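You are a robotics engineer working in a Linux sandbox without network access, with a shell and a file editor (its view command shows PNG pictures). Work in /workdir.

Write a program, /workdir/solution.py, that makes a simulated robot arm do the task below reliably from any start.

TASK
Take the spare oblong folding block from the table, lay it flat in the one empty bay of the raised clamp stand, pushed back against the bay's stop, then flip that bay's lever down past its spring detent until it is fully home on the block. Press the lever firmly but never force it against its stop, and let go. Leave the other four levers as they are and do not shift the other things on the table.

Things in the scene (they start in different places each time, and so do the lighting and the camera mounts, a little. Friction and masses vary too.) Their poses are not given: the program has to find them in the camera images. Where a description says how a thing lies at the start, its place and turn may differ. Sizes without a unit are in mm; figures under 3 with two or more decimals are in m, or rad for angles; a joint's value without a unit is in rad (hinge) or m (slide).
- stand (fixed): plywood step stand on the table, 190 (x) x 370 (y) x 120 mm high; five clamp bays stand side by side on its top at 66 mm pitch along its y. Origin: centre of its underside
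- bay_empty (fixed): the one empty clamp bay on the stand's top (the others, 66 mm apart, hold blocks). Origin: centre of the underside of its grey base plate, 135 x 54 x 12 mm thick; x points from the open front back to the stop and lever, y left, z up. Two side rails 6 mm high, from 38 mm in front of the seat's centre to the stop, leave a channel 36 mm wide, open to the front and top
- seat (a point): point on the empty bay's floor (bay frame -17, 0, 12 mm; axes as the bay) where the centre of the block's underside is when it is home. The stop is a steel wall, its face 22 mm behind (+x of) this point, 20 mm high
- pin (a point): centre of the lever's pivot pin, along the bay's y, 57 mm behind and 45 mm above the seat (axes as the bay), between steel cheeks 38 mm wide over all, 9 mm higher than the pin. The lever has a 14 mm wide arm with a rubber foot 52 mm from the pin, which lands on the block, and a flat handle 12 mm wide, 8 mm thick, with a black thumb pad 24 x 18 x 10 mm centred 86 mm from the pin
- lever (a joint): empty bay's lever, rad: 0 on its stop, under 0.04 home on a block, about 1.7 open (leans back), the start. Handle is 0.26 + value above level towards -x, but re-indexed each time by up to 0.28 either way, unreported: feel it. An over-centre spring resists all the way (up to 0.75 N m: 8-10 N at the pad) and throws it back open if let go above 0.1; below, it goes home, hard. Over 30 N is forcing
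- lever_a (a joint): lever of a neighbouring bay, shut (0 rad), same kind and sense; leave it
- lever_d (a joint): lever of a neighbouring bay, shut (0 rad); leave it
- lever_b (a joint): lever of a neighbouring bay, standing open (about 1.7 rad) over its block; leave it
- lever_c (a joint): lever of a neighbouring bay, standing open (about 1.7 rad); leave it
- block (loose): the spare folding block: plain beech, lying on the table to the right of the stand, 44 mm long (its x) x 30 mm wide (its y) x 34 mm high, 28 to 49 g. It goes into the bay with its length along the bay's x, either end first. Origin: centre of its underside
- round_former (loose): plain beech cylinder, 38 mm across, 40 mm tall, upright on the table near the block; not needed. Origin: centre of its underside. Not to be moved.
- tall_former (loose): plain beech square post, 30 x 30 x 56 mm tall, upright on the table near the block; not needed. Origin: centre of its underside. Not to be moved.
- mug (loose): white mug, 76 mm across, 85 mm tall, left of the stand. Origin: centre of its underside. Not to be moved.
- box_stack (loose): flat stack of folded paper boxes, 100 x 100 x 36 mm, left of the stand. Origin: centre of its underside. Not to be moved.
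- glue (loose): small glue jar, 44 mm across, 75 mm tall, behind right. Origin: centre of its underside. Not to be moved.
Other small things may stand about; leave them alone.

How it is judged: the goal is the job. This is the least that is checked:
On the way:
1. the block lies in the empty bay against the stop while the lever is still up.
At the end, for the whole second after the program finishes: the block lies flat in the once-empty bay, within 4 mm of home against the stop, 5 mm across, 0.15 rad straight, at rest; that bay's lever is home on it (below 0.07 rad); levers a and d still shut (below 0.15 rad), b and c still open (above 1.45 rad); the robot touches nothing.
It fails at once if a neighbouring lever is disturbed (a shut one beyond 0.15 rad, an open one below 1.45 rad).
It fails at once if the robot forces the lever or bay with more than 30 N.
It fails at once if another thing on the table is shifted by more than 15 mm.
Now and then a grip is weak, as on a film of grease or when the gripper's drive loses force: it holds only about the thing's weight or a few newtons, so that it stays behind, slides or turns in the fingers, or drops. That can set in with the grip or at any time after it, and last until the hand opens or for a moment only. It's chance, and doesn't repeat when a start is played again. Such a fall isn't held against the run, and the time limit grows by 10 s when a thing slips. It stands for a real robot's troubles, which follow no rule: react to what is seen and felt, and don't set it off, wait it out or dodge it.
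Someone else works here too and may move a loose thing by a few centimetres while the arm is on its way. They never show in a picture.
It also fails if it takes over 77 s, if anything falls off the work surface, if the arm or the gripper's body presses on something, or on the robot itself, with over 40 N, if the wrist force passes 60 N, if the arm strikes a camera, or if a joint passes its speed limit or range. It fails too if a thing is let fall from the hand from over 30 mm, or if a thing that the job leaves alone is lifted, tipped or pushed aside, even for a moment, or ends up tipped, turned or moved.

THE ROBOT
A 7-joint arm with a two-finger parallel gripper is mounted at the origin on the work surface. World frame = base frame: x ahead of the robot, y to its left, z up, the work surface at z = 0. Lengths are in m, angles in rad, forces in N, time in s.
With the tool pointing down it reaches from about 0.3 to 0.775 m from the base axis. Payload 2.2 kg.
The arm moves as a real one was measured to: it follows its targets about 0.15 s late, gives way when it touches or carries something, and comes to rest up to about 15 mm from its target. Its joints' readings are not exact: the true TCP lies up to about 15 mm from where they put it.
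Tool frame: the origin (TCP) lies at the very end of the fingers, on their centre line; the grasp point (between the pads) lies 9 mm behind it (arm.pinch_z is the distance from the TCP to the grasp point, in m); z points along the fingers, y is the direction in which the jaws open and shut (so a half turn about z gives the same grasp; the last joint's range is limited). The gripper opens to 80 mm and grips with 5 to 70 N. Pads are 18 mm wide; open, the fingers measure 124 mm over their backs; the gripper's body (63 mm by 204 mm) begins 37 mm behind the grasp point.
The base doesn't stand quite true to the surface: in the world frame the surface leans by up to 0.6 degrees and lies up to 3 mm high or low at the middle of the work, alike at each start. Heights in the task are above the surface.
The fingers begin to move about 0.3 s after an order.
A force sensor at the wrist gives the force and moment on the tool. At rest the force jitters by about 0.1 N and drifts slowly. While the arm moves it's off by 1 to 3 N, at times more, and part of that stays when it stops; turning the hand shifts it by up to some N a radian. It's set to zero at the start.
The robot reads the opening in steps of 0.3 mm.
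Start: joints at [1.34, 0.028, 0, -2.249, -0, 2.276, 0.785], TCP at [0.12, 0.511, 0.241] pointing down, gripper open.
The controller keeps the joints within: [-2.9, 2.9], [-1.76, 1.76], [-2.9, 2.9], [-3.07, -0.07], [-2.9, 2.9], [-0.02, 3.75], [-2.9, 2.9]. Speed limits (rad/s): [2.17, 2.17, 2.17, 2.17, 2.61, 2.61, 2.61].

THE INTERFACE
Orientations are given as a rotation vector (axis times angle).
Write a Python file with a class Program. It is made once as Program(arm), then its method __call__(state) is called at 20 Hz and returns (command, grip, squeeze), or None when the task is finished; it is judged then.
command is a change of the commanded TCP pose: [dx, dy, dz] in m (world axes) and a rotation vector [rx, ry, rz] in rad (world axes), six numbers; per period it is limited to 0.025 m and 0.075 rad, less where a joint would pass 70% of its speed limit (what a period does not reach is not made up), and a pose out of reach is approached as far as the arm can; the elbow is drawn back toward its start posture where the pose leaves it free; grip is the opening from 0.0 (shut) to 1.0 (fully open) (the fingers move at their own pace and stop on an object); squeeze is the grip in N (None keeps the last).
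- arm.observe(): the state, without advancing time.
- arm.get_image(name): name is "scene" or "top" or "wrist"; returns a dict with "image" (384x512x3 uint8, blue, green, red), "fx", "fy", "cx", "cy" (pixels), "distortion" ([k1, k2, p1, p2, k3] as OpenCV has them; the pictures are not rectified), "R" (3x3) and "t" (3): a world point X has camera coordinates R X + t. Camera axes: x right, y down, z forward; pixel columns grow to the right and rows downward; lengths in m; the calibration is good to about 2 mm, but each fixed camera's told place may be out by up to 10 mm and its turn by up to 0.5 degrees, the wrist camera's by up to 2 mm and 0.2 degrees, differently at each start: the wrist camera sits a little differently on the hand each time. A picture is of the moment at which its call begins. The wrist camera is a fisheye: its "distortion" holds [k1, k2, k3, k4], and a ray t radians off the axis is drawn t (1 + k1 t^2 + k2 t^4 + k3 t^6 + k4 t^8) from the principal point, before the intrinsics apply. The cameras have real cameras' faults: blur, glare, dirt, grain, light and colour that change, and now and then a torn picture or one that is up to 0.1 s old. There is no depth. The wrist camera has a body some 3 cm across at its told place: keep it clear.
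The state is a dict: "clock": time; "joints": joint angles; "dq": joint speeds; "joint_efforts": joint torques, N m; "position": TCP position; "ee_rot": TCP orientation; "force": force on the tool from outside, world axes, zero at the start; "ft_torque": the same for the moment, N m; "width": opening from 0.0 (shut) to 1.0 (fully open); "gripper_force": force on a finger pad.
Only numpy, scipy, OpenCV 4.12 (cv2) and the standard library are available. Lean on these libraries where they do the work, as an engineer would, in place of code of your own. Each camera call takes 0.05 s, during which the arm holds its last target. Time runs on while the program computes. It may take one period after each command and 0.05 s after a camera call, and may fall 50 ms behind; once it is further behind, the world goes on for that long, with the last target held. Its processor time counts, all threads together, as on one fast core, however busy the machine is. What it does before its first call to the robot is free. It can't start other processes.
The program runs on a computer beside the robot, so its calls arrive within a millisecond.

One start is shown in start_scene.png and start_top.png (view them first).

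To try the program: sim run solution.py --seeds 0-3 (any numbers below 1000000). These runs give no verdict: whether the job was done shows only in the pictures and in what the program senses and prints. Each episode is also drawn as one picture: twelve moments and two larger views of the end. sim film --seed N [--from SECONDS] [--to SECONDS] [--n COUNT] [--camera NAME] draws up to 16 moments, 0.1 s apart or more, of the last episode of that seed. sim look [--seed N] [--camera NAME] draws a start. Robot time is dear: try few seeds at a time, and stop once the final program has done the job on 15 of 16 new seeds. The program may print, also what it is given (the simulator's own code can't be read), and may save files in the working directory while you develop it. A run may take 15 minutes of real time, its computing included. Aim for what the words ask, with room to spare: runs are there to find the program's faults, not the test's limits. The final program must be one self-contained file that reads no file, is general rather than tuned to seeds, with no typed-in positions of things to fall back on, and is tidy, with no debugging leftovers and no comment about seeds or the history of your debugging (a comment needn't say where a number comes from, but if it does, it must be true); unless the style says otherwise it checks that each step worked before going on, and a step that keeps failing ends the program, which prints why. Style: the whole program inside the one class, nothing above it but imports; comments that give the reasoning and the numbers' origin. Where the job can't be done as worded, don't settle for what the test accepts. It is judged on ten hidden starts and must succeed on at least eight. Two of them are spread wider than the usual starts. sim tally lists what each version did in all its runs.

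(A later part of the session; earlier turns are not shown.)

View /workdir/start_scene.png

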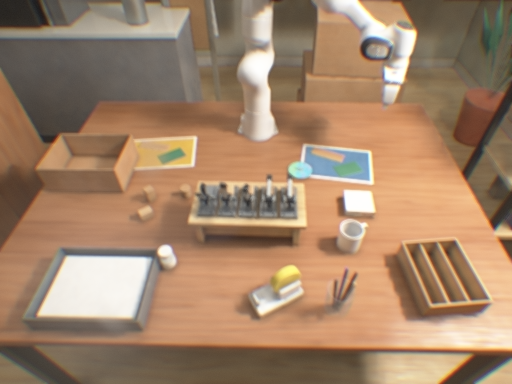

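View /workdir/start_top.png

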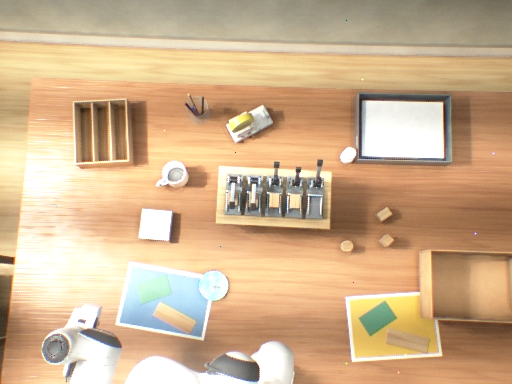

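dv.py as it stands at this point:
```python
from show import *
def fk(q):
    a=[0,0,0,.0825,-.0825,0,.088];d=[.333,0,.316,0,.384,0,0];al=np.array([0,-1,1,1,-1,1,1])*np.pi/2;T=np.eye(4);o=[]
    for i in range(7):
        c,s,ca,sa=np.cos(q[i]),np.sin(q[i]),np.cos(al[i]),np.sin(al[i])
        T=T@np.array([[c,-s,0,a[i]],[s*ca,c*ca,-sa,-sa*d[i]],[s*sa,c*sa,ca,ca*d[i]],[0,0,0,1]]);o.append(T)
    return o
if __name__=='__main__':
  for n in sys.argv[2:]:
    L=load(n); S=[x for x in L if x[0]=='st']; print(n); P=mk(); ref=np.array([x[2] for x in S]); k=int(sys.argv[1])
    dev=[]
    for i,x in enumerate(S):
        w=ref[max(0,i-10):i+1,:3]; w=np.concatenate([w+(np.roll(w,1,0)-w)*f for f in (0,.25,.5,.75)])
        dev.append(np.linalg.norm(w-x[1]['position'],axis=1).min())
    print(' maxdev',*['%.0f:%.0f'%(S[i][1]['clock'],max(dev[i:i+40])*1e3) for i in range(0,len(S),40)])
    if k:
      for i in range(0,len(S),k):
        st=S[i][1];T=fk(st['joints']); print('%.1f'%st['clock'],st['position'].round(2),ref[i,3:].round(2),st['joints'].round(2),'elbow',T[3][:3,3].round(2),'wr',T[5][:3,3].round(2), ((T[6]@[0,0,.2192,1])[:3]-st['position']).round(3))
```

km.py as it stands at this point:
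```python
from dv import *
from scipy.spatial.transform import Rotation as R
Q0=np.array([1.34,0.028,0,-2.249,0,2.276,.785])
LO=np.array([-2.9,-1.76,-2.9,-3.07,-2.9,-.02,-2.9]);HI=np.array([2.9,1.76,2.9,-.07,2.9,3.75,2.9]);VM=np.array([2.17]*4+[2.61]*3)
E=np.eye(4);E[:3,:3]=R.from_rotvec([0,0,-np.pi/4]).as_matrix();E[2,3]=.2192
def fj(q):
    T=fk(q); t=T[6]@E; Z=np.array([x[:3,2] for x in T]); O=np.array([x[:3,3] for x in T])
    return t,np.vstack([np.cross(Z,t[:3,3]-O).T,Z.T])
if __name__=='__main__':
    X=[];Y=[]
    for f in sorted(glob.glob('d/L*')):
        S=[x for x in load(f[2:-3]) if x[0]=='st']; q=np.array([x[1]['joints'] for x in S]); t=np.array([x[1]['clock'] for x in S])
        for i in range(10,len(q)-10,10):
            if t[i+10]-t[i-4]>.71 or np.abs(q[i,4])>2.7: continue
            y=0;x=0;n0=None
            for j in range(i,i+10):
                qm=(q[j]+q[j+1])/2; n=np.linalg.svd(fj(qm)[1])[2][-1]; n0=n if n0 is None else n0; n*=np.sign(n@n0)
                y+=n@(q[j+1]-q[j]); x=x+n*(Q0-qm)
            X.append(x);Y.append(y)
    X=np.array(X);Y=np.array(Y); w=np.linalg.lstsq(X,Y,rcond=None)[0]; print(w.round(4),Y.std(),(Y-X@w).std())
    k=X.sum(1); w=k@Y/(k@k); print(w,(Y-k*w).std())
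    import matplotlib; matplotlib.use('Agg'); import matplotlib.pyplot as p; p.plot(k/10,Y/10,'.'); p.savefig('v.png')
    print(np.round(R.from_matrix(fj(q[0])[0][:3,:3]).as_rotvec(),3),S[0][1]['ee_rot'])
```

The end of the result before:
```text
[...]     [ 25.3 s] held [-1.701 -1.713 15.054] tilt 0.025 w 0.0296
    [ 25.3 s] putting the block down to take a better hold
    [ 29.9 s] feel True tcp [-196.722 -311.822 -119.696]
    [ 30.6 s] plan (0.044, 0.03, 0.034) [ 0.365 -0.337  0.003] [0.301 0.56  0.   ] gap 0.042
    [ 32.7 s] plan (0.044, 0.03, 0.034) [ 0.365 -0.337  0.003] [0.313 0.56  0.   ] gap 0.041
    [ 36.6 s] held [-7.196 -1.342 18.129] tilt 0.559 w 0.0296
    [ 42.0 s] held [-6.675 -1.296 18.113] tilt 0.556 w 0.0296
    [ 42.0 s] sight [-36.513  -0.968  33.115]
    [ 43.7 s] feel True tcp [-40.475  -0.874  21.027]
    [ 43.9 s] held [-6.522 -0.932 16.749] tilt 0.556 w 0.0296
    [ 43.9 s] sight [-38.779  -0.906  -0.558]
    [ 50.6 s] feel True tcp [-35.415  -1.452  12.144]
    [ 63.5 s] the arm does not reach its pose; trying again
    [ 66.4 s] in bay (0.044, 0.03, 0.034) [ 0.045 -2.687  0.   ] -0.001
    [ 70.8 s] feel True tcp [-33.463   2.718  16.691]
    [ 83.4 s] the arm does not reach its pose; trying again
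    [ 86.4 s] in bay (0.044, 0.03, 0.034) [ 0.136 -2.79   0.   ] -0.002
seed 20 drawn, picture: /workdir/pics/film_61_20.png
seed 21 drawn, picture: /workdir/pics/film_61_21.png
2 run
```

```bash
cd /workdir && python dv.py 8 L530_140 | awk '$1>36 && $1<68' | cut -c1-135; python dv.py 4 L440_-85 | tail -3;  python - <<'EOF'
from km import *
L=load('L440_-85'); st=[x for x in L if x[0]=='st'][-1][1]; S=[r for r in L if r[0]=='fit'][0][3]; P=mk(); T=fk(st['joints'])[4]
print(P.local(S,T[:3,3]),T[:3,:3].T@S[:3,:3])
for a in (1.7,1.96,2.2):
  for r in (.05,.075,.098):
    print(a,r,P.local(T,P.world(S,[.057-r*np.cos(a),-.132,.045+r*np.sin(a)])).round(3))
EOF
```

```text
36.2 [ 0.36 -0.34  0.04] [0.31 0.56 0.  ] [-1.87  0.69  0.93 -2.51  0.23  3.07 -0.85] elbow [-0.01 -0.25  0.55] wr [ 0.23 -0.29  0.23] 
36.8 [ 0.36 -0.34  0.05] [0.31 0.56 0.  ] [-1.87  0.68  0.93 -2.51  0.22  3.06 -0.84] elbow [-0.01 -0.25  0.55] wr [ 0.23 -0.29  0.23] 
37.2 [ 0.37 -0.34  0.09] [0.31 0.56 0.  ] [-2.    0.61  1.08 -2.51  0.23  2.97 -0.8 ] elbow [-0.02 -0.22  0.57] wr [ 0.23 -0.3   0.27] 
37.6 [ 0.37 -0.34  0.17] [0.27 0.51 0.  ] [-2.3   0.45  1.42 -2.54  0.31  2.79 -0.77] elbow [-0.04 -0.17  0.61] wr [ 0.22 -0.29  0.35] 
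38.0 [ 0.39 -0.28  0.2 ] [0.2  0.43 0.  ] [-2.6   0.34  1.87 -2.64  0.31  2.78 -0.51] elbow [-0.03 -0.11  0.64] wr [ 0.24 -0.23  0.38] 
38.4 [ 0.4  -0.22  0.21] [0.13 0.33 0.  ] [-2.78  0.32  2.18 -2.7   0.03  2.77 -0.03] elbow [-0.03 -0.08  0.65] wr [ 0.26 -0.19  0.4 ] 
38.8 [ 0.42 -0.14  0.22] [0.1 0.3 0. ] [-2.77  0.36  2.36 -2.72 -0.25  2.7   0.47] elbow [-0.03 -0.07  0.65] wr [ 0.27 -0.13  0.41] [-0
39.2 [ 0.4  -0.03  0.22] [0.1 0.3 0. ] [-2.66  0.44  2.47 -2.83 -0.44  2.7   0.87] elbow [-0.04 -0.08  0.65] wr [ 0.26 -0.06  0.4 ] [-0
39.6 [ 0.41 -0.02  0.21] [0.1 0.4 0. ] [-2.56  0.45  2.37 -2.84 -0.58  2.75  1.01] elbow [-0.04 -0.09  0.64] wr [ 0.26 -0.06  0.39] [-0
40.0 [ 0.45 -0.01  0.19] [0.1  0.54 0.  ] [-2.34  0.28  2.13 -2.81 -0.64  3.06  1.07] elbow [ 0.02 -0.08  0.65] wr [ 0.28 -0.06  0.35] 
40.4 [ 0.48 -0.01  0.18] [0.1  0.56 0.  ] [-1.81  0.11  1.65 -2.76 -0.44  3.26  0.97] elbow [ 0.07 -0.05  0.65] wr [ 0.3  -0.05  0.33] 
40.8 [ 0.49 -0.01  0.18] [0.1  0.56 0.  ] [-1.44  0.09  1.3  -2.75 -0.33  3.33  0.86] elbow [ 0.09 -0.04  0.65] wr [ 0.3  -0.04  0.32] 
41.2 [ 0.49 -0.01  0.18] [0.1  0.56 0.  ] [-1.44  0.07  1.28 -2.74 -0.46  3.33  0.95] elbow [ 0.08 -0.03  0.65] wr [ 0.3  -0.05  0.32] 
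41.6 [ 0.49 -0.02  0.18] [0.1  0.56 0.  ] [-1.44  0.06  1.24 -2.74 -0.62  3.33  1.1 ] elbow [ 0.08 -0.04  0.65] wr [ 0.3  -0.06  0.32] 
42.5 [ 0.49 -0.02  0.18] [0.1  0.56 0.  ] [-1.22  0.06  1.04 -2.74 -0.51  3.33  1.04] elbow [ 0.09 -0.03  0.65] wr [ 0.3  -0.05  0.32] 
42.9 [ 0.49 -0.01  0.16] [0.1  0.56 0.  ] [-0.88  0.08  0.78 -2.75 -0.24  3.34  0.82] elbow [ 0.1  -0.03  0.64] wr [ 0.3  -0.03  0.31] 
43.3 [ 0.49 -0.01  0.16] [0.1  0.56 0.  ] [-0.78  0.12  0.67 -2.76 -0.22  3.4   0.77] elbow [ 0.11 -0.04  0.64] wr [ 0.3  -0.03  0.3 ] 
43.7 [ 0.49 -0.01  0.15] [0.1  0.56 0.  ] [-0.69  0.13  0.58 -2.76 -0.18  3.43  0.74] elbow [ 0.11 -0.03  0.64] wr [ 0.3  -0.03  0.29] 
44.3 [ 0.49 -0.01  0.15] [0.1  0.56 0.  ] [-0.64  0.13  0.54 -2.76 -0.18  3.43  0.74] elbow [ 0.12 -0.03  0.64] wr [ 0.3  -0.03  0.29] 
44.7 [ 0.49 -0.01  0.15] [0.1  0.56 0.  ] [-0.61  0.13  0.5  -2.76 -0.18  3.43  0.74] elbow [ 0.12 -0.03  0.64] wr [ 0.3  -0.03  0.29] 
45.1 [ 0.49 -0.01  0.16] [0.1  0.56 0.  ] [-0.67  0.11  0.53 -2.74 -0.41  3.43  0.93] elbow [ 0.11 -0.03  0.64] wr [ 0.3  -0.04  0.3 ] 
45.5 [ 0.49 -0.    0.18] [0.1  0.56 0.02] [-1.13  0.07  0.87 -2.66 -1.08  3.34  1.51] elbow [ 0.09 -0.04  0.64] wr [ 0.32 -0.09  0.33] 
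45.9 [ 0.48 -0.01  0.19] [0.1  0.56 0.44] [-1.69  0.1   1.42 -2.64 -1.22  3.24  1.52] elbow [ 0.08 -0.05  0.65] wr [ 0.33 -0.09  0.35] 
46.3 [ 0.47 -0.02  0.19] [0.11 0.56 1.01] [-1.91  0.2   1.62 -2.64 -1.41  3.16  1.11] elbow [ 0.06 -0.08  0.64] wr [ 0.32 -0.1   0.35] 
46.7 [ 0.46 -0.02  0.2 ] [0.11 0.56 1.41] [-2.    0.32  1.69 -2.67 -1.49  3.08  0.62] elbow [ 0.04 -0.11  0.64] wr [ 0.31 -0.11  0.36] 
47.1 [ 0.45 -0.01  0.2 ] [0.11 0.56 1.57] [-2.05  0.39  1.73 -2.69 -1.52  3.03  0.26] elbow [ 0.02 -0.13  0.63] wr [ 0.3  -0.11  0.36] 
47.5 [ 0.45 -0.01  0.2 ] [0.11 0.56 1.57] [-2.06  0.41  1.74 -2.7  -1.58  3.01  0.2 ] elbow [ 0.02 -0.14  0.63] wr [ 0.3  -0.11  0.36] 
47.9 [ 0.44 -0.02  0.16] [0.11 0.56 1.57] [-1.82  0.43  1.49 -2.66 -1.86  2.97  0.44] elbow [ 0.04 -0.15  0.62] wr [ 0.32 -0.11  0.34] 
48.3 [ 0.45 -0.02  0.15] [0.11 0.56 1.57] [-1.74  0.53  1.41 -2.63 -1.95  2.9   0.5 ] elbow [ 0.05 -0.18  0.6 ] wr [ 0.32 -0.11  0.32] 
48.7 [ 0.45 -0.01  0.15] [0.11 0.56 1.57] [-1.72  0.57  1.39 -2.62 -1.97  2.88  0.53] elbow [ 0.05 -0.19  0.59] wr [ 0.33 -0.11  0.32] 
49.1 [ 0.46 -0.01  0.15] [0.11 0.56 1.57] [-1.69  0.57  1.38 -2.6  -1.97  2.88  0.53] elbow [ 0.06 -0.19  0.59] wr [ 0.33 -0.11  0.32] 
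49.5 [ 0.48 -0.01  0.15] [0.11 0.56 1.57] [-1.6   0.57  1.32 -2.55 -1.94  2.88  0.53] elbow [ 0.07 -0.19  0.59] wr [ 0.35 -0.11  0.32] 
49.9 [ 0.49 -0.01  0.15] [0.11 0.56 1.57] [-1.53  0.56  1.27 -2.52 -1.9   2.88  0.52] elbow [ 0.09 -0.19  0.59] wr [ 0.36 -0.11  0.32] 
50.3 [ 0.5  -0.01  0.15] [0.11 0.56 1.57] [-1.48  0.52  1.22 -2.5  -1.87  2.92  0.5 ] elbow [ 0.09 -0.17  0.59] wr [ 0.37 -0.11  0.32] 
50.7 [ 0.5  -0.01  0.15] [0.11 0.56 1.57] [-1.44  0.47  1.18 -2.49 -1.86  2.96  0.5 ] elbow [ 0.1  -0.16  0.6 ] wr [ 0.37 -0.11  0.32] 
51.1 [ 0.49 -0.01  0.15] [0.11 0.56 1.57] [-1.43  0.44  1.17 -2.49 -1.9   3.01  0.55] elbow [ 0.1  -0.15  0.6 ] wr [ 0.37 -0.11  0.32] 
51.5 [ 0.48 -0.    0.18] [0.11 0.56 1.57] [-1.51  0.24  1.2  -2.55 -1.69  3.25  0.45] elbow [ 0.08 -0.1   0.63] wr [ 0.35 -0.12  0.34] 
51.9 [ 0.47 -0.01  0.21] [0.11 0.54 1.46] [-1.68 -0.06  1.36 -2.53 -1.8   3.47  0.71] elbow [ 0.08 -0.01  0.65] wr [ 0.35 -0.12  0.39] 
52.3 [ 0.47 -0.01  0.23] [0.11 0.5  1.15] [-1.75 -0.32  1.4  -2.43 -1.94  3.68  1.19] elbow [0.1  0.07 0.64] wr [ 0.38 -0.11  0.43] [-0
52.7 [ 0.47 -0.01  0.24] [0.11 0.44 0.68] [-1.83 -0.34  1.53 -2.27 -2.27  3.72  1.91] elbow [0.11 0.08 0.63] wr [ 0.42 -0.08  0.46] [-0
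53.1 [ 0.48 -0.01  0.24] [0.11 0.38 0.2 ] [-2.13 -0.22  1.93 -2.13 -2.64  3.73  2.63] elbow [0.12 0.04 0.63] wr [ 0.46 -0.06  0.47] [-0
53.5 [ 0.48 -0.02  0.24] [0.11 0.36 0.05] [-2.2  -0.2   1.96 -2.15 -2.56  3.73  2.86] elbow [0.12 0.03 0.64] wr [ 0.46 -0.08  0.47] [-0
53.9 [ 0.47 -0.02  0.22] [0.11 0.35 0.01] [-2.09 -0.32  1.78 -2.24 -2.27  3.73  2.86] elbow [0.13 0.06 0.63] wr [ 0.43 -0.1   0.44] [-0
54.3 [ 0.47 -0.02  0.22] [0.11 0.35 0.  ] [-2.09 -0.34  1.77 -2.25 -2.24  3.73  2.88] elbow [0.13 0.06 0.63] wr [ 0.43 -0.1   0.44] [-0
54.7 [ 0.47 -0.02  0.22] [0.11 0.35 0.  ] [-2.09 -0.33  1.78 -2.25 -2.24  3.74  2.88] elbow [0.13 0.06 0.63] wr [ 0.43 -0.1   0.44] [-0
55.1 [ 0.47 -0.02  0.22] [0.11 0.35 0.  ] [-2.09 -0.31  1.78 -2.25 -2.26  3.74  2.88] elbow [0.13 0.06 0.63] wr [ 0.43 -0.1   0.44] [-0
55.5 [ 0.47 -0.02  0.22] [0.11 0.35 0.  ] [-2.09 -0.31  1.78 -2.24 -2.26  3.74  2.88] elbow [0.13 0.06 0.63] wr [ 0.43 -0.1   0.44] [-0
55.9 [ 0.47 -0.02  0.22] [0.11 0.35 0.  ] [-2.1  -0.31  1.78 -2.24 -2.26  3.74  2.88] elbow [0.13 0.06 0.63] wr [ 0.43 -0.1   0.44] [-0
56.3 [ 0.47 -0.02  0.22] [0.11 0.35 0.  ] [-2.1  -0.31  1.78 -2.24 -2.26  3.74  2.88] elbow [0.13 0.06 0.63] wr [ 0.43 -0.1   0.44] [-0
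56.7 [ 0.47 -0.02  0.22] [0.11 0.35 0.  ] [-2.1  -0.32  1.78 -2.24 -2.26  3.74  2.88] elbow [0.13 0.06 0.63] wr [ 0.43 -0.1   0.44] [-0
57.1 [ 0.47 -0.02  0.22] [0.11 0.35 0.  ] [-2.1  -0.32  1.78 -2.24 -2.26  3.74  2.88] elbow [0.13 0.06 0.63] wr [ 0.43 -0.1   0.44] [-0
57.5 [ 0.47 -0.02  0.22] [0.11 0.35 0.  ] [-2.1  -0.32  1.78 -2.24 -2.26  3.74  2.88] elbow [0.13 0.06 0.63] wr [ 0.43 -0.1   0.44] [-0
57.9 [ 0.47 -0.02  0.22] [0.11 0.35 0.  ] [-2.1  -0.32  1.78 -2.24 -2.26  3.74  2.88] elbow [0.13 0.06 0.63] wr [ 0.43 -0.1   0.44] [-0
58.3 [ 0.47 -0.02  0.22] [0.11 0.35 0.  ] [-2.1  -0.32  1.78 -2.24 -2.26  3.74  2.88] elbow [0.13 0.06 0.63] wr [ 0.43 -0.1   0.44] [ 0
58.7 [ 0.47 -0.02  0.22] [0.11 0.35 0.  ] [-2.1  -0.32  1.78 -2.24 -2.26  3.74  2.88] elbow [0.13 0.06 0.63] wr [ 0.43 -0.1   0.44] [-0
59.1 [ 0.47 -0.02  0.22] [0.11 0.35 0.  ] [-2.1  -0.32  1.78 -2.24 -2.26  3.74  2.88] elbow [0.13 0.06 0.63] wr [ 0.43 -0.1   0.44] [-0
59.5 [ 0.47 -0.02  0.22] [0.11 0.35 0.  ] [-2.1  -0.32  1.78 -2.24 -2.26  3.74  2.88] elbow [0.13 0.06 0.63] wr [ 0.43 -0.1   0.44] [-0
59.9 [ 0.47 -0.02  0.22] [0.11 0.35 0.  ] [-2.1  -0.32  1.78 -2.24 -2.26  3.74  2.88] elbow [0.13 0.06 0.63] wr [ 0.43 -0.1   0.44] [-0
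60.3 [ 0.47 -0.02  0.22] [0.11 0.35 0.  ] [-2.1  -0.32  1.78 -2.24 -2.26  3.74  2.88] elbow [0.13 0.06 0.63] wr [ 0.43 -0.1   0.44] [-0
60.7 [ 0.47 -0.02  0.22] [0.11 0.35 0.  ] [-2.1  -0.32  1.78 -2.24 -2.26  3.74  2.88] elbow [0.13 0.06 0.63] wr [ 0.43 -0.1   0.44] [-0
61.1 [ 0.47 -0.02  0.22] [0.11 0.35 0.  ] [-2.1  -0.32  1.78 -2.24 -2.26  3.74  2.88] elbow [0.13 0.06 0.63] wr [ 0.43 -0.1   0.44] [-0
61.5 [ 0.47 -0.02  0.22] [0.11 0.35 0.  ] [-2.1  -0.32  1.78 -2.24 -2.26  3.74  2.88] elbow [0.13 0.06 0.63] wr [ 0.43 -0.1   0.44] [-0
61.9 [ 0.47 -0.02  0.22] [0.11 0.35 0.  ] [-2.1  -0.32  1.78 -2.24 -2.26  3.74  2.88] elbow [0.13 0.06 0.63] wr [ 0.43 -0.1   0.44] [-0
62.3 [ 0.47 -0.02  0.22] [0.11 0.35 0.  ] [-2.1  -0.32  1.78 -2.24 -2.26  3.74  2.88] elbow [0.13 0.06 0.63] wr [ 0.43 -0.1   0.44] [-0
62.7 [ 0.47 -0.02  0.22] [0.11 0.35 0.  ] [-2.1  -0.32  1.78 -2.24 -2.26  3.74  2.88] elbow [0.13 0.06 0.63] wr [ 0.43 -0.1   0.44] [-0
63.1 [ 0.47 -0.02  0.22] [0.11 0.35 0.  ] [-2.1  -0.32  1.78 -2.24 -2.26  3.74  2.88] elbow [0.13 0.06 0.63] wr [ 0.43 -0.1   0.44] [-0
63.5 [ 0.47 -0.02  0.22] [0.11 0.35 0.  ] [-2.1  -0.32  1.78 -2.24 -2.26  3.74  2.88] elbow [0.13 0.06 0.63] wr [ 0.43 -0.1   0.44] [-0
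63.9 [ 0.46 -0.02  0.2 ] [0.11 0.38 0.  ] [-2.18 -0.33  1.87 -2.26 -2.26  3.73  2.87] elbow [0.14 0.06 0.62] wr [ 0.43 -0.1   0.42] [-0
64.3 [ 0.47 -0.02  0.2 ] [0.11 0.56 0.  ] [-2.17 -0.29  1.87 -2.28 -2.25  3.65  2.86] elbow [0.13 0.05 0.63] wr [ 0.43 -0.1   0.42] [-0
64.7 [ 0.47 -0.02  0.2 ] [ 0.11  0.56 -0.  ] [-2.19 -0.06  1.88 -2.46 -2.04  3.45  2.52] elbow [ 0.09 -0.01  0.65] wr [ 0.37 -0.12  0.4
65.1 [ 0.46 -0.01  0.21] [ 0.11  0.56 -0.  ] [-2.11  0.03  1.83 -2.48 -2.12  3.39  2.58] elbow [ 0.07 -0.03  0.65] wr [ 0.37 -0.11  0.4
65.5 [ 0.47 -0.01  0.2 ] [ 0.11  0.56 -0.  ] [-2.   -0.05  1.7  -2.47 -2.02  3.41  2.53] elbow [ 0.09 -0.01  0.65] wr [ 0.37 -0.11  0.4
65.9 [ 0.47 -0.01  0.2 ] [ 0.11  0.56 -0.  ] [-1.94 -0.16  1.62 -2.47 -1.9   3.5   2.42] elbow [0.1  0.02 0.64] wr [ 0.37 -0.11  0.39] 
66.8 [ 0.47 -0.01  0.2 ] [0.11 0.56 0.16] [-1.88 -0.17  1.56 -2.5  -1.85  3.51  2.34] elbow [0.09 0.02 0.64] wr [ 0.36 -0.11  0.39] [-0
67.2 [ 0.47 -0.01  0.2 ] [0.1  0.56 0.68] [-1.94 -0.16  1.62 -2.49 -1.85  3.51  2.  ] elbow [0.1  0.02 0.64] wr [ 0.36 -0.11  0.39] [-0
67.6 [ 0.48 -0.01  0.2 ] [0.1  0.56 1.16] [-2.05 -0.16  1.73 -2.46 -1.86  3.52  1.52] elbow [0.1  0.02 0.64] wr [ 0.37 -0.11  0.39] [-0
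16.7 [ 0.5  -0.35  0.06] [-1.28  0.    0.  ] [-0.58  0.59 -0.03 -1.96  0.05  2.54  1.42] elbow [ 0.2  -0.14  0.55] wr [ 0.43 -0.3   0.28] [-0. -0.  0.]
16.9 [ 0.5  -0.35  0.05] [-1.28  0.    0.  ] [-0.59  0.59 -0.03 -1.98  0.06  2.55  1.42] elbow [ 0.2  -0.14  0.55] wr [ 0.43 -0.3   0.27] [-0. -0. -0.]
17.1 [ 0.5  -0.35  0.05] [-1.28  0.    0.  ] [-0.59  0.59 -0.03 -1.98  0.06  2.56  1.42] elbow [ 0.2  -0.14  0.55] wr [ 0.43 -0.3   0.27] [-0. -0.  0.]
[-0.     -0.2288  0.1384] [[-0.6857  0.4817 -0.5457]
 [ 0.5671  0.8235  0.0144]
 [ 0.4564 -0.2996 -0.8378]]
1.7 0.05 [0.027 0.115 0.037]
1.7 0.075 [0.011 0.117 0.017]
1.7 0.098 [-0.003  0.119 -0.   ]
1.96 0.05 [0.02  0.122 0.045]
1.96 0.075 [0.001 0.128 0.03 ]
1.96 0.098 [-0.016  0.133  0.016]
2.2 0.05 [0.016 0.128 0.055]
2.2 0.075 [-0.005  0.137  0.045]
2.2 0.098 [-0.024  0.145  0.035]
```

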